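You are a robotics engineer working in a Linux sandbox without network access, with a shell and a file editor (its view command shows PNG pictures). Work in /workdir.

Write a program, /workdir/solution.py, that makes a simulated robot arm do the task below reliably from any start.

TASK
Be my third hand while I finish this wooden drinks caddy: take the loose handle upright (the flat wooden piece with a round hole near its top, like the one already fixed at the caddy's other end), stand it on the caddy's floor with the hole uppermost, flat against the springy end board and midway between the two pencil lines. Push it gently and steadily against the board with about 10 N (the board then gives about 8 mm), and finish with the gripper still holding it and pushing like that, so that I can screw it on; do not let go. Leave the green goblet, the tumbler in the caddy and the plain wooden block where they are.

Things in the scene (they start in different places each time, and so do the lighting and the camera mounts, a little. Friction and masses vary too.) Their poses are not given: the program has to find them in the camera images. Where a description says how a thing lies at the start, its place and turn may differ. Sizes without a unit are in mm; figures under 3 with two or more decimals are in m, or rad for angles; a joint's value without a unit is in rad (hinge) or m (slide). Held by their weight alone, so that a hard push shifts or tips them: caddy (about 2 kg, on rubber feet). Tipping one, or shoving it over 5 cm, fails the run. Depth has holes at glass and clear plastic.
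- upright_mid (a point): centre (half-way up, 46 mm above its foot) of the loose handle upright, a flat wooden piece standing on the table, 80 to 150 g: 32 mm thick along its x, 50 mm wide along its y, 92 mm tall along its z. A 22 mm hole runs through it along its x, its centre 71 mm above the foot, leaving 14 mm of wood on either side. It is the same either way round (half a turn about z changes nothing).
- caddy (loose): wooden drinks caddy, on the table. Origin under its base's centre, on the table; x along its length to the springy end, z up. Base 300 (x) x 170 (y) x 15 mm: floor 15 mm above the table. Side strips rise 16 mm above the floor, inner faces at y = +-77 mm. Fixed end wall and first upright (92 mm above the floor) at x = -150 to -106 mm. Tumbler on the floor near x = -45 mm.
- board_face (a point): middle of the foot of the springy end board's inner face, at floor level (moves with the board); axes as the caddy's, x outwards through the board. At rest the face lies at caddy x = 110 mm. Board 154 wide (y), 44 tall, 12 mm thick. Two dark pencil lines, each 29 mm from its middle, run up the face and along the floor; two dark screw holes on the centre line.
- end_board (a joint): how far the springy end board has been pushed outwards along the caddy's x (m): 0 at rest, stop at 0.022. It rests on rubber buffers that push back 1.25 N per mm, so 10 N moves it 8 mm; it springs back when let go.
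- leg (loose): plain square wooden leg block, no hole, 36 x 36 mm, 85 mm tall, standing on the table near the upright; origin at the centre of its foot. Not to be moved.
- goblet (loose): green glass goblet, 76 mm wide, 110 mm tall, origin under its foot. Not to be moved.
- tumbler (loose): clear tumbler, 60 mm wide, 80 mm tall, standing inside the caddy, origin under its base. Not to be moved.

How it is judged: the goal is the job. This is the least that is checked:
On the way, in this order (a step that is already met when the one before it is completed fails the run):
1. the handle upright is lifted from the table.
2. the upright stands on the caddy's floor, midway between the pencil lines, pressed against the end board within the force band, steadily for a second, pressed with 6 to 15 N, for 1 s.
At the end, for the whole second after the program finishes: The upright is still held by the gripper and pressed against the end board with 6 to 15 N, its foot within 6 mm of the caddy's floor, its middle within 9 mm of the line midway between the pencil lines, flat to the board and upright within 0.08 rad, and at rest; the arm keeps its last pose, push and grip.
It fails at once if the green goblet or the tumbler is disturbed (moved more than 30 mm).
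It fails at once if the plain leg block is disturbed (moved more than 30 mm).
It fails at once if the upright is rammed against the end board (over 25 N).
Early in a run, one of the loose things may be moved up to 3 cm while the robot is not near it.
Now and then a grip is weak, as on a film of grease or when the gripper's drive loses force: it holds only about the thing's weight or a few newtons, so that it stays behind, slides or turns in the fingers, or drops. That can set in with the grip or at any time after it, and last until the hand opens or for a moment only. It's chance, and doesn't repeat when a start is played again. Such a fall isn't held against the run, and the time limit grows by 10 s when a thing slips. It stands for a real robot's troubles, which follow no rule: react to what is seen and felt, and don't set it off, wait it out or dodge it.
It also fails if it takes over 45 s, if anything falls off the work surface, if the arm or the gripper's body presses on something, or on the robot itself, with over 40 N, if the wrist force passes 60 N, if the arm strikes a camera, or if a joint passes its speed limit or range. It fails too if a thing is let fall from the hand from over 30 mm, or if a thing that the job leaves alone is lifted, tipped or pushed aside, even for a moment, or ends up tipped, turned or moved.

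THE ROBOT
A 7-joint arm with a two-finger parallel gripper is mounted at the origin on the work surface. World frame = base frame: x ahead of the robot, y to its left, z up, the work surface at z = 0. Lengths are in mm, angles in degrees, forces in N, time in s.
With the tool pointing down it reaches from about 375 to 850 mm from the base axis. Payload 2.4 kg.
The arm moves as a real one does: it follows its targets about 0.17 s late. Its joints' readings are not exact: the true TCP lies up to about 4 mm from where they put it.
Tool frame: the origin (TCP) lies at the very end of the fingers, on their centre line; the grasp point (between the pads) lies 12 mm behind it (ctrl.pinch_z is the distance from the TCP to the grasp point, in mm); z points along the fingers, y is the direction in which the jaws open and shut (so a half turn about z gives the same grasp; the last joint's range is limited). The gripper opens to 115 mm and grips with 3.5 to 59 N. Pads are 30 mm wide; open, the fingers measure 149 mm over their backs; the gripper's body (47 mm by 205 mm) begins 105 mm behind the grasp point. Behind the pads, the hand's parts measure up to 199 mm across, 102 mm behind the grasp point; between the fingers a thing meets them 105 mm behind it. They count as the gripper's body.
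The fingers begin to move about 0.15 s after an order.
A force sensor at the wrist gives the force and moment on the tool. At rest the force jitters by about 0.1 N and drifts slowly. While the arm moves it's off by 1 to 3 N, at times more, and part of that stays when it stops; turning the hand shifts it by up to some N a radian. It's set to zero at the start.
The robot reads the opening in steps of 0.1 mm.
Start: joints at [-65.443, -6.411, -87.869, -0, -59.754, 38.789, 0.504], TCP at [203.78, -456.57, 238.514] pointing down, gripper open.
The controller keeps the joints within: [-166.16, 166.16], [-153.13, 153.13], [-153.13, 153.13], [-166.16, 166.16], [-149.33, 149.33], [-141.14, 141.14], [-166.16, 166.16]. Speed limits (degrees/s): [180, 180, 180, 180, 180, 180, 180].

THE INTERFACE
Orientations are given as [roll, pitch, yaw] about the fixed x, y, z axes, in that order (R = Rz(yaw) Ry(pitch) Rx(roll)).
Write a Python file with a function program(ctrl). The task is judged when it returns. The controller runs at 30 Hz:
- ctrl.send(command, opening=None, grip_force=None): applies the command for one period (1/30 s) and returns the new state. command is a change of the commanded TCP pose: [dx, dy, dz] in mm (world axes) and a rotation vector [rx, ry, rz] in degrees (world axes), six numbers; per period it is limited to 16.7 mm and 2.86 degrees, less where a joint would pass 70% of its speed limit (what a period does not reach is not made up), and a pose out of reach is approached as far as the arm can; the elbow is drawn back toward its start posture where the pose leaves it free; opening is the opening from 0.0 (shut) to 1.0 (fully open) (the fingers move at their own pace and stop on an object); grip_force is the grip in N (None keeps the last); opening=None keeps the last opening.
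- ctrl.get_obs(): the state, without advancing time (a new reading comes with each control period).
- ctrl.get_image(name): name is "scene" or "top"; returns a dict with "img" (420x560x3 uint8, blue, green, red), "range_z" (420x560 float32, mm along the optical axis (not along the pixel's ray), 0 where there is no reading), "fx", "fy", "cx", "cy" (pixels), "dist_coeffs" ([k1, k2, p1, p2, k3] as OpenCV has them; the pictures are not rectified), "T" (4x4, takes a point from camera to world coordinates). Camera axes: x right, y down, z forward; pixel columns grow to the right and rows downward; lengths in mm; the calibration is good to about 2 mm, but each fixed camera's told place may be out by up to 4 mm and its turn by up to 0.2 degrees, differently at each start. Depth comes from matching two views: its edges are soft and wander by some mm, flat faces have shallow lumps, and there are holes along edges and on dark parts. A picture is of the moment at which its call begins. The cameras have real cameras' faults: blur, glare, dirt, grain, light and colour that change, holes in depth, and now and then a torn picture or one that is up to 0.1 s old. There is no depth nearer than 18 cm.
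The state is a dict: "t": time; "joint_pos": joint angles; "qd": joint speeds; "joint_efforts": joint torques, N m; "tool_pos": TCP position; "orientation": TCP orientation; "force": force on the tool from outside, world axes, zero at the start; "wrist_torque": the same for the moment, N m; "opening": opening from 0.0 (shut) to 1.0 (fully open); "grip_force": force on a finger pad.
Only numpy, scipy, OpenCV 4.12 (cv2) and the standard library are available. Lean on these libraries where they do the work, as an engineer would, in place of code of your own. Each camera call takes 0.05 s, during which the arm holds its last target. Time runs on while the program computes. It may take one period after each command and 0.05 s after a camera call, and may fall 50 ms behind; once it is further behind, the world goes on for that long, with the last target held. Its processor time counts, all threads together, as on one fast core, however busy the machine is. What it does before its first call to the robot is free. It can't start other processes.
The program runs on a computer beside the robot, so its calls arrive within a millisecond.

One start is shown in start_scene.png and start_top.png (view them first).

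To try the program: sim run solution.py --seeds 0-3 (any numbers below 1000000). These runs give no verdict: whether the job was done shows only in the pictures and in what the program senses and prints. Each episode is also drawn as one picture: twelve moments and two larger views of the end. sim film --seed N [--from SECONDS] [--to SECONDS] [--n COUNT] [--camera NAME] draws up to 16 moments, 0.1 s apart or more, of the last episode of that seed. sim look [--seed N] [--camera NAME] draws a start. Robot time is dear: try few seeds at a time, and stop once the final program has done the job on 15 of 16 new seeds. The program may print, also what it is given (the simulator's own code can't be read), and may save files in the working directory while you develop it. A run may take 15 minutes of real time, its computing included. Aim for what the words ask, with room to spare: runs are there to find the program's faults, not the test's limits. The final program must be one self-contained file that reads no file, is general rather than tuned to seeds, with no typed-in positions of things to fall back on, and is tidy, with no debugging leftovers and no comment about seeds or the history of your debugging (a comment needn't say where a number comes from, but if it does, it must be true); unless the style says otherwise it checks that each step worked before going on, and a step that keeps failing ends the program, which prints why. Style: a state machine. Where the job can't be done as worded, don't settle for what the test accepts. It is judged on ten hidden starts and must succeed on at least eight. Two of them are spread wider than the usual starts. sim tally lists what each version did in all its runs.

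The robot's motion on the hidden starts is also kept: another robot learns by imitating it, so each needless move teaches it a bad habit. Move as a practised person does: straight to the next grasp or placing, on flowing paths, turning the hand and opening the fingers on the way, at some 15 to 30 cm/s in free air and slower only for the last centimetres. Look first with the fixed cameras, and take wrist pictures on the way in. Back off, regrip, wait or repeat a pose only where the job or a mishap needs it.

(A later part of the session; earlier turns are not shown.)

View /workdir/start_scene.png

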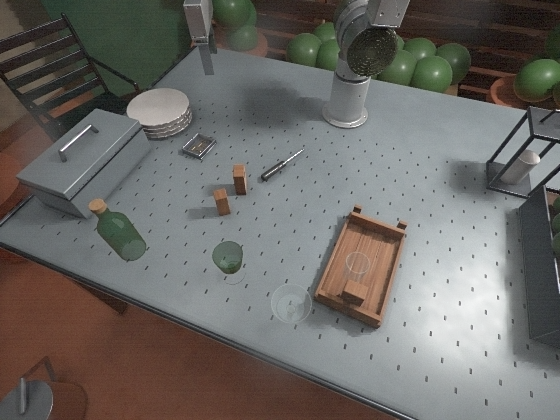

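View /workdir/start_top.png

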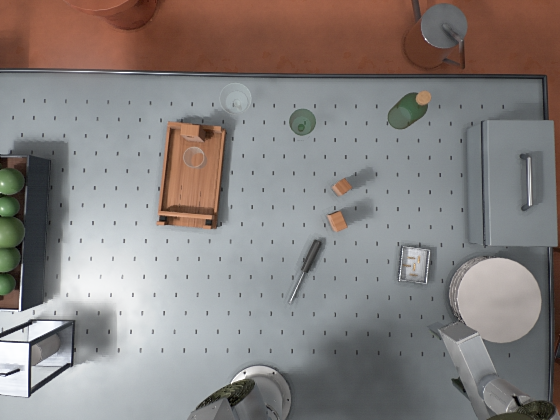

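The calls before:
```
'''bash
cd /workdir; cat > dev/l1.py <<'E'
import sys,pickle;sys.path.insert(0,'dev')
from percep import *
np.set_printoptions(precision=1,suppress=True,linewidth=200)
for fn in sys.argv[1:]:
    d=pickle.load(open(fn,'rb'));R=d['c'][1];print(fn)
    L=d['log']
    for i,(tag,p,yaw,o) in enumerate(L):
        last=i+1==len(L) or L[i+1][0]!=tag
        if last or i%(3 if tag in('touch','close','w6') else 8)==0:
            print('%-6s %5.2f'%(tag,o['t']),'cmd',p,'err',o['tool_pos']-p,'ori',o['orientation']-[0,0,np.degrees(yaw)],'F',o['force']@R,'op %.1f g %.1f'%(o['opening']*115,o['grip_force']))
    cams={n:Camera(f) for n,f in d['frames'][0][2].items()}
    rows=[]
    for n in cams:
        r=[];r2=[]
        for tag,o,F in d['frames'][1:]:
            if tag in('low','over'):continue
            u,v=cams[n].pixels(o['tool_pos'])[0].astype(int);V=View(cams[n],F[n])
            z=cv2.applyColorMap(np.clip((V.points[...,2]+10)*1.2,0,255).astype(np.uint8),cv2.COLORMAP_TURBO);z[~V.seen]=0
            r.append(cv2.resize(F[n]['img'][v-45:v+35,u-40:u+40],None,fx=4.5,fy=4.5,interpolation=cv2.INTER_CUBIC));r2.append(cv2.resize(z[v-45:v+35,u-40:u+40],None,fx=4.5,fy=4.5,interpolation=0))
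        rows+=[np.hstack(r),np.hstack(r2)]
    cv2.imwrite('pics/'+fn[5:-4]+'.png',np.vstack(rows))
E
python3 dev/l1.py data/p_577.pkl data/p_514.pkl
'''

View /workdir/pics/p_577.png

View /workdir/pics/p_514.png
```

```text
data/p_577.pkl
w0      0.24 cmd [ 203.8 -456.6  238.5] err [-2.   6.3 -9.3] ori [179.9  -1.2   0. ] F [ 0.7 -0.8 -1.4] op 115.0 g 0.0
w0      0.51 cmd [ 203.8 -456.6  238.5] err [-1.9  5.8 -8.7] ori [179.9  -1.1   0. ] F [ 0.3  0.5 -0.2] op 115.0 g 0.0
w0      0.71 cmd [ 203.8 -456.6  238.5] err [-1.9  5.8 -8.7] ori [179.9  -1.1   0. ] F [-0.1  0.4 -0.7] op 115.0 g 0.0
go      0.78 cmd [ 204.6 -456.1  238.3] err [-2.8  5.4 -8.5] ori [179.9  -1.1  -0.1] F [ 0.2  0.4 -1.1] op 115.0 g 0.0
go      1.04 cmd [ 223.7 -445.5  233.3] err [-16.   -2.6  -3. ] ori [179.9  -1.   -1.1] F [ 0.9 -0.6 -1.9] op 97.5 g 0.0
go      1.31 cmd [ 263.2 -423.6  223.1] err [-23.9 -14.    7.4] ori [179.9   0.   -1.8] F [-0.1  0.2 -0.4] op 66.0 g 0.0
go      1.57 cmd [ 316.7 -393.9  209.3] err [-31.4 -18.6  12.4] ori [179.9   0.4  -2.3] F [1.  0.6 0.1] op 63.3 g 0.0
go      1.84 cmd [ 378.1 -359.8  193.4] err [-36.2 -20.3  12.4] ori [179.9   0.2  -2.6] F [ 0.1  2.2 -0.3] op 63.3 g 0.0
go      2.11 cmd [ 441.  -324.9  177.1] err [-38.4 -19.    9.9] ori [179.9  -0.1  -2.6] F [ 1.4 -0.6 -0.1] op 63.3 g 0.0
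go      2.38 cmd [ 499.2 -292.5  162. ] err [-33.9 -18.2   8.6] ori [179.9   0.2  -2.4] F [ 0.1 -0.2 -0.2] op 63.3 g 0.0
go      2.64 cmd [ 546.5 -266.3  149.7] err [-27.2 -13.7   6.2] ori [179.9   0.1  -1.8] F [-1.3 -1.  -2.1] op 63.3 g 0.0
go      2.91 cmd [ 576.6 -249.6  141.9] err [-16.7  -7.7   3.2] ori [179.9  -0.   -1.1] F [ 0.7 -0.4 -2.1] op 63.3 g 0.0
go      3.11 cmd [ 584.  -245.5  140. ] err [-6.  -2.8  0.9] ori [180.   -0.   -0.4] F [ 0.5 -0.7 -1.5] op 63.3 g 0.0
w1      3.17 cmd [ 584.  -245.5  140. ] err [-3.  -1.3  0.1] ori [180.   -0.   -0.2] F [ 0.1 -0.9 -1.1] op 63.3 g 0.0
w1      3.44 cmd [ 584.  -245.5  140. ] err [-0.3 -0.5  0.4] ori [-180.     0.    -0.1] F [ 0.8  0.2 -0.7] op 63.3 g 0.0
w1      3.71 cmd [ 584.  -245.5  140. ] err [-0.1 -0.3  0.1] ori [-180.    0.   -0.] F [ 0.8 -0.1 -1. ] op 63.3 g 0.0
w1      3.91 cmd [ 584.  -245.5  140. ] err [-0.  -0.1  0.1] ori [-180.    0.   -0.] F [ 0.9 -0.2 -1.1] op 63.3 g 0.0
down    4.08 cmd [ 584.3 -245.5  138.9] err [-0.2 -0.   1.1] ori [-180.    0.   -0.] F [ 1.  -0.2 -0.9] op 63.3 g 0.0
down    4.34 cmd [ 589.4 -247.1  117.7] err [-2.6  0.7 16.7] ori [180.    0.1  -0. ] F [ 1.   0.4 -0.7] op 63.3 g 0.0
down    4.61 cmd [ 597.4 -249.7   84.3] err [-4.6  1.4 20.1] ori [-180.   -0.   -0.] F [ 0.2 -0.6 -0.6] op 63.3 g 0.0
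down    4.88 cmd [ 603.7 -251.6   58.2] err [-3.7  1.1 13.4] ori [-180.    -0.1   -0. ] F [ 0.  -1.1 -1.6] op 63.3 g 0.0
down    5.01 cmd [ 604.7 -251.9   54. ] err [-2.2  0.6  6. ] ori [-180.    -0.1   -0. ] F [ 0.1 -0.  -1.3] op 63.3 g 0.0
w2      5.14 cmd [ 604.7 -251.9   54. ] err [-0.9  0.2  0.8] ori [-180.    -0.1   -0. ] F [ 0.2 -0.2 -1.1] op 63.3 g 0.0
w2      5.41 cmd [ 604.7 -251.9   54. ] err [ 0.1 -0.1  0.5] ori [180.   0.  -0.] F [ 0.2 -0.5 -1.2] op 63.3 g 0.0
w2      5.51 cmd [ 604.7 -251.9   54. ] err [ 0.3 -0.2  0.4] ori [180.    0.1  -0. ] F [ 0.1 -0.2 -1.1] op 63.3 g 0.0
close   5.64 cmd [ 604.7 -251.9   54. ] err [ 0.1 -0.1 -0. ] ori [-180.    0.   -0.] F [ 0.  -0.2 -1.1] op 63.3 g 0.0
close   5.74 cmd [ 604.7 -251.9   54. ] err [ 0.1 -0.1 -0. ] ori [-180.    0.   -0.] F [-0.  -0.6 -0.8] op 63.3 g 0.0
close   5.84 cmd [ 604.7 -251.9   54. ] err [ 0.2 -0.2 -0.1] ori [180.   0.  -0.] F [ 0.1 -0.1 -1. ] op 57.4 g 0.0
close   5.94 cmd [ 604.7 -251.9   54. ] err [ 0.3 -0.2 -0.2] ori [180.   0.  -0.] F [ 0.  -0.5 -1.2] op 45.8 g 0.0
close   6.04 cmd [ 604.7 -251.9   54. ] err [ 0.1 -0.2 -0.2] ori [-180.    0.   -0.] F [ 0.8 -0.5 -0.6] op 33.6 g 0.3
close   6.14 cmd [ 604.7 -251.9   54. ] err [ 0.3 -0.2 -0.2] ori [-180.    0.   -0.] F [ 0.2 -0.3 -1. ] op 31.7 g 45.0
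close   6.24 cmd [ 604.7 -251.9   54. ] err [ 0.3 -0.2 -0.2] ori [180.   0.  -0.] F [ 0.4 -0.5 -0.3] op 31.7 g 45.0
close   6.34 cmd [ 604.7 -251.9   54. ] err [ 0.3 -0.2 -0.2] ori [180.    0.1  -0. ] F [-0.1 -0.4 -0.3] op 31.7 g 45.0
close   6.44 cmd [ 604.7 -251.9   54. ] err [ 0.3 -0.2 -0.2] ori [180.    0.1  -0. ] F [-0.4 -0.5 -0.2] op 31.7 g 45.0
close   6.54 cmd [ 604.7 -251.9   54. ] err [ 0.1 -0.1 -0.3] ori [180.   0.  -0.] F [-0.3 -0.4  0.2] op 31.7 g 45.0
close   6.61 cmd [ 604.7 -251.9   54. ] err [ 0.1 -0.1 -0.3] ori [-180.    0.   -0.] F [-0.4 -0.4  0.4] op 31.7 g 45.0
lift    6.94 cmd [ 604.7 -251.9   67.2] err [ -1.    0.4 -13.4] ori [-180.    -0.1   -0. ] F [ 0.2 -0.4 -2.1] op 31.7 g 45.0
lift    7.21 cmd [ 604.7 -251.9  102. ] err [ -0.3   0.1 -23.5] ori [-180.    -0.1   -0. ] F [-0.4 -0.6 -2.4] op 31.7 g 45.0
lift    7.47 cmd [ 604.7 -251.9  136.8] err [  0.4  -0.2 -19.3] ori [180.    0.1  -0. ] F [-0.4 -0.5 -2. ] op 31.7 g 45.0
lift    7.71 cmd [ 604.7 -251.9  150. ] err [ 0.6 -0.3 -7. ] ori [180.    0.1  -0. ] F [ 0.4 -0.2 -1.6] op 31.7 g 45.0
w3      7.74 cmd [ 604.7 -251.9  150. ] err [ 0.6 -0.3 -4.8] ori [180.    0.1  -0. ] F [ 0.5  0.1 -1.7] op 31.7 g 45.0
w3      8.01 cmd [ 604.7 -251.9  150. ] err [-0.6  0.2 -1. ] ori [-180.    -0.1   -0. ] F [ 0.4 -0.2 -2.5] op 31.7 g 45.0
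w3      8.28 cmd [ 604.7 -251.9  150. ] err [-0.4  0.1 -0.5] ori [-180.    -0.1   -0. ] F [ 0.5 -0.3 -2.5] op 31.7 g 45.0
w3      8.31 cmd [ 604.7 -251.9  150. ] err [-0.4  0.1 -0.4] ori [-180.    -0.1   -0. ] F [ 0.6 -0.2 -2.3] op 31.7 g 45.0
carry   8.64 cmd [ 601.4 -242.5  150. ] err [ 3.5 -8.6  1.6] ori [180.    0.1   1.1] F [ 0.7 -0.1 -2.6] op 31.7 g 45.0
carry   8.91 cmd [ 590.8 -212.4  150. ] err [  6.7 -19.4   1.3] ori [-180.    -0.     2.9] F [ 0.4  0.5 -2.8] op 31.7 g 45.0
carry   9.18 cmd [ 575.3 -167.8  150. ] err [ 10.3 -27.6   2.2] ori [180.    0.1   4.2] F [-0.4  0.5 -1.5] op 31.7 g 45.0
carry   9.44 cmd [ 556.9 -115.1  150. ] err [ 12.2 -31.9   2.9] ori [179.9   0.1   4.9] F [ 0.9  0.  -1.9] op 31.7 g 45.0
carry   9.71 cmd [537.9 -60.9 150. ] err [ 12.6 -32.2   3.4] ori [179.9   0.1   5. ] F [ 0.7  0.4 -2. ] op 31.7 g 45.0
carry   9.97 cmd [520.7 -11.4 150. ] err [ 11.5 -28.7   3.7] ori [179.8   0.1   4.6] F [-0.1  0.4 -3.2] op 31.7 g 45.0
carry  10.24 cmd [507.3  26.8 150. ] err [  8.9 -21.4   3.9] ori [179.7   0.    3.5] F [-0.8  1.1 -2.2] op 31.7 g 45.0
carry  10.51 cmd [500.2  47.2 150. ] err [  4.9 -10.1   3.9] ori [179.7   0.    1.8] F [ 0.5 -0.5 -1.6] op 31.7 g 45.0
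carry  10.61 cmd [499.6  49.1 150. ] err [ 3.1 -4.9  3.9] ori [179.7  -0.    1. ] F [ 0.   0.3 -2.4] op 31.7 g 45.0
w4     10.78 cmd [499.6  49.1 150. ] err [ 1.  -0.5  2.2] ori [179.8  -0.    0.2] F [ 0.   0.1 -2.9] op 31.7 g 45.0
w4     11.04 cmd [499.6  49.1 150. ] err [ 0.4 -0.3  1.5] ori [179.9   0.   -0. ] F [-0.1  0.3 -2. ] op 31.7 g 45.0
w4     11.21 cmd [499.6  49.1 150. ] err [ 0.3 -0.2  1.3] ori [179.9   0.   -0. ] F [-0.4  0.2 -2.1] op 31.7 g 45.0
lower  11.41 cmd [499.6  49.1 148. ] err [ 0.1 -0.1  2.9] ori [179.9   0.   -0. ] F [-0.4  0.1 -2.1] op 31.7 g 45.0
lower  11.68 cmd [499.6  49.1 128.7] err [-0.7 -0.1 12.8] ori [-179.9    0.    -0. ] F [ 0.   0.6 -1.7] op 31.7 g 45.0
lower  11.94 cmd [499.6  49.1 101.3] err [-0.4 -0.1 15.7] ori [-179.9    0.    -0. ] F [-0.6 -0.5 -2. ] op 31.7 g 45.0
lower  12.21 cmd [499.6  49.1  82. ] err [-0.4 -0.1  9.8] ori [-179.9    0.    -0. ] F [ 0.4  0.2 -1.7] op 31.7 g 45.0
lower  12.31 cmd [499.6  49.1  80. ] err [-0.5  0.1  5.1] ori [-179.9   -0.    -0. ] F [ 0.1  0.1 -2.3] op 31.7 g 45.0
w5     12.47 cmd [499.6  49.1  80. ] err [-0.3  0.1  0.6] ori [-180.   -0.   -0.] F [ 0.3  0.4 -2.4] op 31.7 g 45.0
w5     12.74 cmd [499.6  49.1  80. ] err [0.2 0.1 0.3] ori [180.  -0.  -0.] F [ 0.2  0.1 -2.1] op 31.7 g 45.0
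w5     12.91 cmd [499.6  49.1  80. ] err [0.2 0.1 0.2] ori [180.  -0.  -0.] F [-0.  -0.1 -2.2] op 31.7 g 45.0
touch  13.04 cmd [499.6  49.1  79.7] err [0.2 0.1 0.4] ori [180.  -0.  -0.] F [ 0.1 -0.  -2.2] op 31.7 g 45.0
touch  13.14 cmd [499.6  49.1  78.8] err [0.2 0.1 1.3] ori [180.  -0.  -0.] F [ 0.2 -0.  -2.1] op 31.7 g 45.0
touch  13.24 cmd [499.6  49.1  77.9] err [-0.1  0.1  1.4] ori [-180.   -0.   -0.] F [ 0.3  0.3 -2.2] op 31.7 g 45.0
touch  13.34 cmd [499.6  49.1  77. ] err [-0.2  0.1  1.3] ori [-180.   -0.   -0.] F [ 0.2  0.1 -2. ] op 31.7 g 45.0
touch  13.44 cmd [499.6  49.1  76.1] err [-0.1  0.1  1.4] ori [-180.   -0.   -0.] F [-0.3  0.1 -2.3] op 31.7 g 45.0
touch  13.54 cmd [499.6  49.1  75.2] err [-0.1  0.1  1.4] ori [-180.   -0.   -0.] F [ 0.2  0.  -2.5] op 31.7 g 45.0
touch  13.64 cmd [499.6  49.1  74.3] err [-0.1  0.1  1.4] ori [-180.   -0.   -0.] F [-0.6 -0.  -2.1] op 31.7 g 45.0
touch  13.74 cmd [499.6  49.1  73.4] err [-0.   0.1  1.4] ori [-180.   -0.   -0.] F [-0.   0.3 -2. ] op 31.7 g 45.0
touch  13.84 cmd [499.6  49.1  72.5] err [-0.   0.1  1.4] ori [-180.   -0.   -0.] F [-0.   0.2 -2.1] op 31.7 g 45.0
touch  13.94 cmd [499.6  49.1  71.6] err [-0.   0.1  1.4] ori [-180.   -0.   -0.] F [ 0.1  0.  -2.1] op 31.7 g 45.0
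touch  14.04 cmd [499.6  49.1  70.7] err [-0.   0.1  1.4] ori [-180.   -0.   -0.] F [ 0.1 -0.1 -2. ] op 31.7 g 45.0
touch  14.14 cmd [499.6  49.1  69.8] err [-0.   0.1  1.4] ori [-180.   -0.   -0.] F [ 0.3 -0.  -2. ] op 31.7 g 45.0
touch  14.24 cmd [499.6  49.1  68.9] err [0.  0.1 1.4] ori [180.  -0.  -0.] F [-0.   0.  -2.4] op 31.7 g 45.0
touch  14.34 cmd [499.6  49.1  68. ] err [-0.   0.1  1.4] ori [-180.   -0.   -0.] F [-0.3 -0.1 -2.3] op 31.7 g 45.0
touch  14.44 cmd [499.6  49.1  67.1] err [-0.   0.1  1.4] ori [180.  -0.  -0.] F [-0.1  0.3  0.3] op 31.7 g 45.0
touch  14.51 cmd [499.6  49.1  66.5] err [0.1 0.1 2. ] ori [180.  -0.  -0.] F [0.7 0.2 2.3] op 31.7 g 45.0
w6     14.54 cmd [499.6  49.1  66.5] err [0.1 0.1 2. ] ori [-180.   -0.   -0.] F [1.3 0.5 4.3] op 31.7 g 45.0
w6     14.64 cmd [499.6  49.1  66.5] err [0.1 0.  2. ] ori [-180.   -0.   -0.] F [2.3 0.7 8.5] op 31.7 g 45.0
w6     14.74 cmd [499.6  49.1  66.5] err [0.1 0.  2. ] ori [-180.   -0.   -0.] F [2.5 0.4 9.2] op 31.7 g 45.0
w6     14.84 cmd [499.6  49.1  66.5] err [0.1 0.  2. ] ori [-180.   -0.   -0.] F [2.9 0.5 9.3] op 31.7 g 45.0
w6     14.94 cmd [499.6  49.1  66.5] err [0.1 0.  1.9] ori [-180.   -0.   -0.] F [2.6 0.3 9.6] op 31.7 g 45.0
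w6     15.04 cmd [499.6  49.1  66.5] err [0.1 0.  1.9] ori [-180.   -0.   -0.] F [ 2.7  0.6 10.1] op 31.7 g 45.0
w6     15.11 cmd [499.6  49.1  66.5] err [0.1 0.  1.9] ori [-180.   -0.   -0.] F [2.7 0.2 9.9] op 31.7 g 45.0
unload 15.24 cmd [499.6  49.1  67.5] err [0.1 0.  0.9] ori [-180.   -0.   -0.] F [ 2.9  0.3 10.1] op 31.7 g 45.0
unload 15.41 cmd [499.6  49.1  69. ] err [ 0.1  0.  -0.5] ori [-180.   -0.   -0.] F [ 2.8  0.6 10.1] op 31.7 g 45.0
w7     15.51 cmd [499.6  49.1  69. ] err [ 0.1  0.  -0.6] ori [-180.   -0.   -0.] F [2.7 0.4 9.9] op 31.7 g 45.0
w7     15.78 cmd [499.6  49.1  69. ] err [ 0.1  0.  -0.6] ori [-180.   -0.   -0.] F [ 2.7  0.3 10. ] op 31.7 g 45.0
w7     15.91 cmd [499.6  49.1  69. ] err [ 0.1  0.  -0.6] ori [-180.   -0.   -0.] F [2.4 0.4 9.9] op 31.7 g 45.0
push   16.04 cmd [498.   48.9  69. ] err [ 1.7  0.1 -0.6] ori [-180.   -0.   -0.] F [ 2.8  0.5 10.1] op 31.7 g 45.0
push   16.31 cmd [494.8  48.7  69. ] err [ 4.7  0.4 -0.5] ori [179.8  -0.   -0. ] F [-0.   0.2  8.8] op 31.7 g 45.0
push   16.57 cmd [491.6  48.5  69. ] err [ 7.5  0.6 -0.4] ori [179.5  -0.   -0. ] F [-2.   0.2  5.9] op 31.7 g 45.0
push   16.84 cmd [488.4  48.2  69. ] err [ 7.4  0.7 -0.5] ori [179.5  -0.    0. ] F [-2.1  0.   5.5] op 31.7 g 45.0
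push   17.11 cmd [485.2  48.   69. ] err [ 7.3  0.7 -0.5] ori [179.5  -0.    0. ] F [-2.5  0.1  6. ] op 31.7 g 45.0
push   17.38 cmd [482.   47.8  69. ] err [ 7.2  0.7 -0.5] ori [179.5  -0.    0. ] F [-2.3  0.3  5.6] op 31.7 g 45.0
push   17.64 cmd [478.8  47.5  69. ] err [ 7.1  0.7 -0.5] ori [179.5  -0.    0. ] F [-2.2  0.1  5.3] op 31.7 g 45.0
push   17.91 cmd [475.6  47.3  69. ] err [ 7.7  0.8 -0.5] ori [179.4  -0.    0. ] F [-2.5  0.1  4.1] op 31.7 g 45.0
push   18.07 cmd [473.6  47.2  69. ] err [ 6.9  0.7 -0.5] ori [179.4  -0.    0. ] F [-5.6  0.1  0.3] op 31.7 g 45.0
hold   18.18 cmd [473.6  47.2  69. ] err [ 5.6  0.6 -0.4] ori [179.4  -0.    0. ] F [-7.   0.5 -1.9] op 31.7 g 45.0
hold   18.44 cmd [473.6  47.2  69. ] err [ 5.2  0.6 -0.4] ori [179.4  -0.    0. ] F [-7.   0.3 -1.9] op 31.7 g 45.0
hold   18.71 cmd [473.6  47.2  69. ] err [ 5.2  0.6 -0.4] ori [179.4  -0.    0. ] F [-7.3  0.6 -2. ] op 31.7 g 45.0
hold   18.98 cmd [473.6  47.2  69. ] err [ 5.2  0.6 -0.4] ori [179.4  -0.    0. ] F [-7.2  0.6 -1.9] op 31.7 g 45.0
hold   19.24 cmd [473.6  47.2  69. ] err [ 5.2  0.6 -0.4] ori [179.4  -0.    0. ] F [-7.5  0.6 -1.8] op 31.7 g 45.0
hold   19.51 cmd [473.6  47.2  69. ] err [ 5.2  0.6 -0.4] ori [179.4  -0.    0. ] F [-7.5  0.9 -1.9] op 31.7 g 45.0
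hold   19.77 cmd [473.6  47.2  69. ] err [ 5.2  0.6 -0.4] ori [179.3  -0.    0. ] F [-7.5  0.8 -1.9] op 31.7 g 45.0
hold   20.04 cmd [473.6  47.2  69. ] err [ 5.2  0.6 -0.4] ori [179.4  -0.    0. ] F [-7.4  0.8 -2. ] op 31.7 g 45.0
hold   20.07 cmd [473.6  47.2  69. ] err [ 5.2  0.6 -0.4] ori [179.4  -0.    0. ] F [-7.5  0.3 -1.9] op 31.7 g 45.0
data/p_514.pkl
w0      0.25 cmd [ 203.8 -456.6  238.5] err [-2.   6.3 -9.4] ori [179.9  -1.2   0. ] F [ 0.  -0.5 -0.9] op 115.0 g 0.0
w0      0.52 cmd [ 203.8 -456.6  238.5] err [-1.8  5.7 -8.6] ori [179.9  -1.1   0. ] F [-0.2 -0.6 -0.2] op 115.0 g 0.0
w0      0.72 cmd [ 203.8 -456.6  238.5] err [-1.9  5.7 -8.6] ori [179.9  -1.1   0. ] F [ 0.1 -0.8 -0.4] op 115.0 g 0.0
go      0.78 cmd [ 204.4 -456.2  238.3] err [-2.5  5.5 -8.6] ori [179.9  -1.1  -0.1] F [-0.4 -0.5 -0.7] op 115.0 g 0.0
go      1.05 cmd [ 218.  -447.5  233.3] err [-11.9  -1.6  -2.7] ori [179.9  -0.9  -1.1] F [ 0.4 -1.2 -0.4] op 97.5 g 0.0
go      1.32 cmd [ 245.9 -429.5  223.1] err [-17.1 -10.9   6.7] ori [179.9  -0.1  -1.9] F [-0.2 -0.5 -1. ] op 66.0 g 0.0
go      1.58 cmd [ 283.9 -405.1  209.3] err [-22.7 -14.6   8.5] ori [180.   -0.   -2.5] F [-0.5  0.3 -0.6] op 63.3 g 0.0
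go      1.85 cmd [ 327.5 -377.1  193.4] err [-25.2 -17.1  12.8] ori [180.    0.3  -2.9] F [-0.7 -1.  -0.1] op 63.3 g 0.0
go      2.12 cmd [ 372.1 -348.5  177.1] err [-25.5 -17.2  12.8] ori [179.9   0.3  -2.9] F [0.4 0.2 0.5] op 63.3 g 0.0
go      2.38 cmd [ 413.5 -321.9  162. ] err [-24.9 -14.1   9.3] ori [180.    0.   -2.6] F [-1.4  0.2 -0.9] op 63.3 g 0.0
go      2.65 cmd [ 447.  -300.4  149.7] err [-20.7 -10.4   6.4] ori [180.   -0.1  -2.1] F [-0.8 -0.   0.5] op 63.3 g 0.0
go      2.92 cmd [ 468.4 -286.7  141.9] err [-12.1  -7.    3.8] ori [180.   -0.1  -1.3] F [-1.1 -1.  -0.3] op 63.3 g 0.0
go      3.12 cmd [ 473.7 -283.3  140. ] err [-4.3 -2.5  1.2] ori [180.   -0.   -0.5] F [-0.8 -0.6 -0.1] op 63.3 g 0.0
w1      3.18 cmd [ 473.7 -283.3  140. ] err [-2.1 -1.2  0.4] ori [180.   -0.   -0.2] F [-1.6 -0.7 -0.1] op 63.3 g 0.0
w1      3.45 cmd [ 473.7 -283.3  140. ] err [-0.2 -0.5  0.3] ori [-180.    0.   -0.] F [-1.8 -0.2 -0.1] op 63.3 g 0.0
w1      3.72 cmd [ 473.7 -283.3  140. ] err [-0.1 -0.3  0.1] ori [-180.    0.   -0.] F [-1.4 -0.3 -0.4] op 63.3 g 0.0
w1      3.92 cmd [ 473.7 -283.3  140. ] err [-0.  -0.2  0. ] ori [-180.    0.   -0.] F [-1.3 -0.3 -0. ] op 63.3 g 0.0
down    4.08 cmd [ 473.9 -283.4  138.9] err [-0.2 -0.1  1.1] ori [-180.    0.   -0.] F [-1.3 -0.2 -0.4] op 63.3 g 0.0
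down    4.35 cmd [ 478.  -285.7  117.7] err [-0.1 -0.3 17.5] ori [180.    0.4   0. ] F [-1.1  0.2 -0. ] op 63.3 g 0.0
down    4.62 cmd [ 484.5 -289.3   84.3] err [-3.5  1.7 20. ] ori [-180.    0.   -0.] F [-1.1 -0.5 -0.7] op 63.3 g 0.0
down    4.88 cmd [ 489.6 -292.1   58.2] err [-3.1  1.5 13.5] ori [-180.    -0.1   -0. ] F [-1.2 -0.5 -0.4] op 63.3 g 0.0
down    5.02 cmd [ 490.4 -292.5   54. ] err [-1.8  0.8  6.1] ori [-180.    -0.1   -0. ] F [-1.3 -0.4 -1. ] op 63.3 g 0.0
w2      5.15 cmd [ 490.4 -292.5   54. ] err [-0.8  0.3  0.9] ori [-180.    -0.1   -0. ] F [-0.5 -0.8 -0.9] op 63.3 g 0.0
w2      5.42 cmd [ 490.4 -292.5   54. ] err [ 0.2 -0.3  0.7] ori [-180.     0.1   -0. ] F [-1.1 -0.5 -0.2] op 63.3 g 0.0
w2      5.52 cmd [ 490.4 -292.5   54. ] err [ 0.4 -0.4  0.7] ori [-180.     0.1    0. ] F [-1.2 -0.4 -0.2] op 63.3 g 0.0
close   5.65 cmd [ 490.4 -292.5   54. ] err [ 0.1 -0.3  0.2] ori [-180.    0.    0.] F [-1.2 -0.4 -0.7] op 63.3 g 0.0
close   5.75 cmd [ 490.4 -292.5   54. ] err [ 0.2 -0.3  0.2] ori [-180.    0.   -0.] F [-1.1 -0.3 -0.5] op 63.3 g 0.0
close   5.85 cmd [ 490.4 -292.5   54. ] err [ 0.1 -0.3  0.1] ori [-180.    0.   -0.] F [-0.8 -0.4 -0.3] op 57.4 g 0.0
close   5.95 cmd [ 490.4 -292.5   54. ] err [ 0.1 -0.3  0.1] ori [-180.    0.   -0.] F [-0.9 -0.2 -0.4] op 45.8 g 0.0
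close   6.05 cmd [ 490.4 -292.5   54. ] err [ 0.2 -0.2  0.1] ori [-180.    0.    0.] F [-1.3 -0.8 -0.3] op 33.6 g 0.1
close   6.15 cmd [ 490.4 -292.5   54. ] err [ 0.3 -0.3  0.1] ori [-180.    0.   -0.] F [-1.1 -0.7  0.5] op 31.7 g 45.0
close   6.25 cmd [ 490.4 -292.5   54. ] err [ 0.3 -0.3  0.1] ori [-180.    0.    0.] F [-1.1 -0.2  0.5] op 31.7 g 45.0
close   6.35 cmd [ 490.4 -292.5   54. ] err [ 0.3 -0.3  0.1] ori [-180.    0.   -0.] F [-1.  -0.1  0.4] op 31.7 g 44.3
close   6.45 cmd [ 490.4 -292.5   54. ] err [ 0.3 -0.3  0.1] ori [-180.    0.   -0.] F [-1.2 -0.3  0.5] op 31.7 g 44.3
close   6.55 cmd [ 490.4 -292.5   54. ] err [ 0.2 -0.3  0.1] ori [-180.    0.   -0.] F [-1.2 -0.   0.4] op 31.7 g 44.3
close   6.62 cmd [ 490.4 -292.5   54. ] err [ 0.3 -0.3  0.1] ori [-180.    0.   -0.] F [-0.8 -0.4  0.8] op 31.7 g 44.3
lift    6.95 cmd [ 490.4 -292.5   67.2] err [ -0.1  -0.1 -13.1] ori [-180.    0.   -0.] F [-2.1 -0.2  1. ] op 31.7 g 44.3
lift    7.22 cmd [ 490.4 -292.5  102. ] err [ -0.6   0.4 -24.1] ori [-180.    -0.1   -0. ] F [-1.9  0.6 -1.8] op 31.7 g 44.3
lift    7.48 cmd [ 490.4 -292.5  136.8] err [  0.4  -0.1 -19.5] ori [180.   0.  -0.] F [-0.7  0.3 -1.2] op 31.7 g 44.3
lift    7.72 cmd [ 490.4 -292.5  150. ] err [ 0.5 -0.3 -7.1] ori [180.    0.1  -0. ] F [-1.2 -0.1 -0.9] op 31.7 g 44.3
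w3      7.75 cmd [ 490.4 -292.5  150. ] err [ 0.6 -0.3 -4.9] ori [180.    0.1  -0. ] F [-1.4 -0.4 -1.5] op 31.7 g 44.3
w3      8.02 cmd [ 490.4 -292.5  150. ] err [-0.5  0.4 -0.9] ori [-180.    -0.1   -0. ] F [-1.1 -0.5 -1.9] op 31.7 g 44.3
w3      8.28 cmd [ 490.4 -292.5  150. ] err [-0.2  0.2 -0.5] ori [180.   -0.1  -0. ] F [-1.2 -0.6 -1.7] op 31.7 g 44.3
w3      8.32 cmd [ 490.4 -292.5  150. ] err [-0.2  0.2 -0.4] ori [180.  -0.  -0.] F [-1.2 -1.  -2.4] op 31.7 g 44.3
carry   8.65 cmd [ 488.9 -275.   150. ] err [  2.  -15.3   2. ] ori [180.    0.1   1.7] F [-1.9  0.8 -2. ] op 31.7 g 44.3
carry   8.92 cmd [ 484. -219.  150.] err [  4.  -36.6   2.8] ori [180.    0.1   4.6] F [-1.1 -0.1 -2.2] op 31.7 g 44.3
carry   9.18 cmd [ 476.9 -136.2  150. ] err [  6.1 -51.7   3.7] ori [179.9   0.1   6.8] F [ 0.5 -0.2 -0.7] op 31.7 g 44.3
carry   9.45 cmd [468.5 -38.5 150. ] err [  7.5 -59.5   4.4] ori [179.8   0.1   7.9] F [-0.7 -0.5 -1.7] op 31.7 g 44.3
carry   9.72 cmd [459.8  62.2 150. ] err [  7.9 -60.1   4.7] ori [179.7   0.1   8.1] F [ 0.2 -1.1 -0.3] op 31.7 g 44.3
carry   9.98 cmd [451.9 154.  150. ] err [  4.2 -54.2   3.9] ori [179.8  -0.1   7.4] F [ 0.5  0.8 -0.7] op 31.7 g 44.3
carry  10.25 cmd [445.7 224.8 150. ] err [  2.9 -41.    3.5] ori [179.8  -0.2   5.6] F [ 0.6 -3.1 -1.9] op 31.7 g 44.3
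carry  10.52 cmd [442.5 262.8 150. ] err [  0.5 -20.3   3.1] ori [179.9  -0.2   2.9] F [ 1.2 -2.2 -3. ] op 31.7 g 44.3
carry  10.62 cmd [442.2 266.2 150. ] err [ -0.5 -10.7   2.9] ori [179.9  -0.2   1.6] F [ 1.3 -2.3 -1.9] op 31.7 g 44.3
w4     10.78 cmd [442.2 266.2 150. ] err [-0.9 -1.6  2.6] ori [179.9  -0.1   0.3] F [ 0.9 -1.6 -2. ] op 31.7 g 44.3
w4     11.05 cmd [442.2 266.2 150. ] err [-0.2 -0.5  0.5] ori [180.  -0.  -0.] F [ 0.9 -2.  -1.5] op 31.7 g 44.3
w4     11.22 cmd [442.2 266.2 150. ] err [-0.1 -0.3  0.1] ori [-180.   -0.   -0.] F [ 0.7 -1.7 -1.3] op 31.7 g 44.3
lower  11.42 cmd [442.2 266.2 148. ] err [-0.1 -0.1  2. ] ori [-180.   -0.   -0.] F [ 1.3 -1.9 -1.5] op 31.7 g 44.3
lower  11.68 cmd [442.2 266.2 128.7] err [ 2.2  1.4 16.1] ori [179.8  -0.2  -0. ] F [ 0.1 -2.4 -0.9] op 31.7 g 44.3
lower  11.95 cmd [442.2 266.2 101.3] err [ 0.1  0.1 16.3] ori [-180.    0.   -0.] F [ 0.8 -1.6 -0.8] op 31.7 g 44.3
lower  12.22 cmd [442.2 266.2  82. ] err [-0.3 -0.1  9.9] ori [-180.    0.   -0.] F [ 0.9 -2.  -2. ] op 31.7 g 44.3
lower  12.32 cmd [442.2 266.2  80. ] err [-0.4 -0.1  5.2] ori [-179.9    0.1   -0. ] F [ 1.1 -2.  -1.5] op 31.7 g 44.3
w5     12.48 cmd [442.2 266.2  80. ] err [-0.3 -0.1  0.6] ori [-180.    0.   -0.] F [ 1.  -2.  -2.1] op 31.7 g 44.3
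w5     12.75 cmd [442.2 266.2  80. ] err [0.2 0.2 0.4] ori [180.  -0.  -0.] F [ 1.  -1.8 -1.4] op 31.7 g 44.3
w5     12.92 cmd [442.2 266.2  80. ] err [0.1 0.1 0.3] ori [180.  -0.  -0.] F [ 0.9 -1.6 -1.5] op 31.7 g 44.3
touch  13.05 cmd [442.2 266.2  79.7] err [0.  0.1 0.5] ori [180.  -0.  -0.] F [ 1.  -1.8 -1.2] op 31.7 g 44.3
touch  13.15 cmd [442.2 266.2  78.8] err [-0.   0.   1.1] ori [-180.   -0.   -0.] F [ 0.8 -1.8 -1.5] op 31.7 g 44.3
touch  13.25 cmd [442.2 266.2  77.9] err [0.  0.1 1.3] ori [180.  -0.  -0.] F [ 0.8 -2.2 -1.2] op 31.7 g 44.3
touch  13.35 cmd [442.2 266.2  77. ] err [-0.   0.   1.3] ori [-180.    0.   -0.] F [ 1.  -1.9 -1.1] op 31.7 g 44.3
touch  13.45 cmd [442.2 266.2  76.1] err [-0.1  0.   1.3] ori [-180.    0.   -0.] F [ 0.6 -2.1 -1.2] op 31.7 g 44.3
touch  13.55 cmd [442.2 266.2  75.2] err [-0.   0.   1.4] ori [-180.   -0.   -0.] F [ 0.7 -1.8 -1.6] op 31.7 g 44.3
touch  13.65 cmd [442.2 266.2  74.3] err [-0.   0.1  1.4] ori [-180.   -0.   -0.] F [ 0.8 -2.1 -1.6] op 31.7 g 44.3
touch  13.75 cmd [442.2 266.2  73.4] err [-0.   0.   1.4] ori [-180.   -0.   -0.] F [ 0.5 -1.7 -1.7] op 31.7 g 44.3
touch  13.85 cmd [442.2 266.2  72.5] err [-0.   0.1  1.4] ori [-180.   -0.   -0.] F [ 0.6 -2.  -1.7] op 31.7 g 44.3
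touch  13.95 cmd [442.2 266.2  71.6] err [-0.   0.1  1.4] ori [-180.   -0.   -0.] F [ 0.7 -2.1 -1.5] op 31.7 g 44.3
touch  14.05 cmd [442.2 266.2  70.7] err [-0.   0.   1.4] ori [-180.   -0.   -0.] F [ 0.5 -2.  -1.5] op 31.7 g 44.3
touch  14.15 cmd [442.2 266.2  69.8] err [-0.   0.1  1.4] ori [-180.   -0.   -0.] F [ 0.5 -2.  -1.4] op 31.7 g 44.3
touch  14.25 cmd [442.2 266.2  68.9] err [-0.   0.1  1.4] ori [-180.   -0.   -0.] F [ 0.4 -2.  -1.8] op 31.7 g 44.3
touch  14.35 cmd [442.2 266.2  68. ] err [-0.   0.   1.4] ori [-180.   -0.   -0.] F [ 0.7 -1.9 -1.6] op 31.7 g 44.3
touch  14.42 cmd [442.2 266.2  67.4] err [ 0.1 -0.   1.8] ori [-180.    0.   -0.] F [ 0.8 -1.5  1.6] op 31.7 g 44.3
w6     14.45 cmd [442.2 266.2  67.4] err [ 0.1 -0.   1.8] ori [180.   0.  -0.] F [ 0.8 -0.7  2.8] op 31.7 g 44.3
w6     14.55 cmd [442.2 266.2  67.4] err [0.2 0.3 1.1] ori [180.  -0.  -0.] F [ 1.4 -1.6  3.6] op 31.7 g 44.3
w6     14.65 cmd [442.2 266.2  67.4] err [0.3 0.4 0.7] ori [180.   -0.1  -0. ] F [ 1.7 -1.8  3.8] op 31.7 g 44.3
w6     14.75 cmd [442.2 266.2  67.4] err [0.3 0.4 0.4] ori [180.   -0.1  -0. ] F [ 1.4 -1.9  3.8] op 31.7 g 44.3
w6     14.85 cmd [442.2 266.2  67.4] err [0.3 0.4 0.3] ori [180.   -0.1  -0. ] F [ 1.4 -1.6  3.9] op 31.7 g 44.3
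w6     14.95 cmd [442.2 266.2  67.4] err [0.3 0.4 0.2] ori [180.   -0.1  -0. ] F [ 1.3 -2.   3.7] op 31.7 g 44.3
w6     15.02 cmd [442.2 266.2  67.4] err [0.3 0.4 0.2] ori [180.   -0.1  -0. ] F [ 1.2 -1.9  3.6] op 31.7 g 44.3
unload 15.25 cmd [442.2 266.2  69.6] err [ 0.3  0.4 -2.1] ori [180.   -0.1  -0. ] F [ 1.2 -2.2  3.4] op 31.7 g 44.3
unload 15.32 cmd [442.2 266.2  69.9] err [ 0.3  0.4 -2.4] ori [180.   -0.1  -0. ] F [ 0.8 -2.1  3.5] op 31.7 g 44.3
w7     15.52 cmd [442.2 266.2  69.9] err [ 0.2  0.4 -2.4] ori [180.   -0.1  -0. ] F [ 1.2 -2.   3.3] op 31.7 g 44.3
w7     15.78 cmd [442.2 266.2  69.9] err [-0.5 -0.3 -2.4] ori [-179.9    0.1   -0. ] F [ 0.  -2.5  2.6] op 31.7 g 44.3
w7     15.82 cmd [442.2 266.2  69.9] err [-0.7 -0.4 -2.4] ori [-179.9    0.1   -0. ] F [ 0.2 -2.6  1.7] op 31.7 g 44.3
push   16.05 cmd [439.6 267.2  69.9] err [ 0.4 -1.7 -1.3] ori [-179.9    0.2   -0. ] F [ 1.  -1.4 -2. ] op 31.7 g 44.3
push   16.32 cmd [436.6 268.4  69.9] err [ 2.8 -0.1  1.9] ori [180.   -0.1  -0. ] F [ 0.6 -1.1 -1.9] op 31.7 g 44.3
push   16.58 cmd [433.6 269.6  69.9] err [ 1.8 -0.6  0.6] ori [-180.    0.   -0.] F [ 0.1 -1.5 -2.1] op 31.7 g 44.3
push   16.85 cmd [430.7 270.8  69.9] err [ 1.7 -0.7  0.2] ori [-180.    0.   -0.] F [ 0.6 -1.6 -1.6] op 31.7 g 44.3
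push   17.12 cmd [427.7 272.   69.9] err [ 1.7 -0.7  0. ] ori [-180.   -0.   -0.] F [ 1.2 -1.4 -1.5] op 31.7 g 44.3
push   17.38 cmd [424.7 273.2  69.9] err [ 2.6 -0.7  0.2] ori [179.9  -0.1  -0. ] F [-1.3 -1.5 -1.6] op 31.7 g 44.3
push   17.65 cmd [421.7 274.3  69.9] err [ 3.5 -1.   0.3] ori [179.8  -0.1  -0. ] F [-4.3 -1.3 -2.5] op 31.7 g 44.3
push   17.92 cmd [418.8 275.5  69.9] err [ 4.3 -1.3  0.4] ori [179.7  -0.1  -0. ] F [-6.8 -0.7 -2.8] op 31.7 g 44.3
push   18.05 cmd [417.3 276.1  69.9] err [ 5.1 -1.6  0.5] ori [179.6  -0.1  -0. ] F [-7.9 -0.2 -2.8] op 31.7 g 44.3
hold   18.18 cmd [417.3 276.1  69.9] err [ 4.2 -0.9  0.6] ori [179.6  -0.2  -0. ] F [-7.6 -0.4 -3.2] op 31.7 g 44.3
hold   18.45 cmd [417.3 276.1  69.9] err [ 3.5 -0.4  0.6] ori [179.6  -0.2  -0. ] F [-6.8 -1.  -3.2] op 31.7 g 44.3
hold   18.72 cmd [417.3 276.1  69.9] err [ 3.5 -0.4  0.6] ori [179.6  -0.2  -0. ] F [-7.1 -1.2 -3.2] op 31.7 g 44.3
hold   18.98 cmd [417.3 276.1  69.9] err [ 3.5 -0.4  0.6] ori [179.6  -0.2  -0. ] F [-7.3 -0.9 -3.3] op 31.7 g 44.3
hold   19.25 cmd [417.3 276.1  69.9] err [ 3.5 -0.4  0.6] ori [179.6  -0.2  -0. ] F [-7.2 -1.2 -3.1] op 31.7 g 44.3
hold   19.52 cmd [417.3 276.1  69.9] err [ 3.5 -0.4  0.6] ori [179.6  -0.2  -0. ] F [-7.3 -1.1 -3.3] op 31.7 g 44.3
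hold   19.78 cmd [417.3 276.1  69.9] err [ 3.5 -0.4  0.6] ori [179.6  -0.2  -0. ] F [-7.1 -1.2 -3.1] op 31.7 g 44.3
hold   20.05 cmd [417.3 276.1  69.9] err [ 3.5 -0.4  0.6] ori [179.6  -0.2  -0. ] F [-7.2 -1.2 -3.4] op 31.7 g 44.3
```

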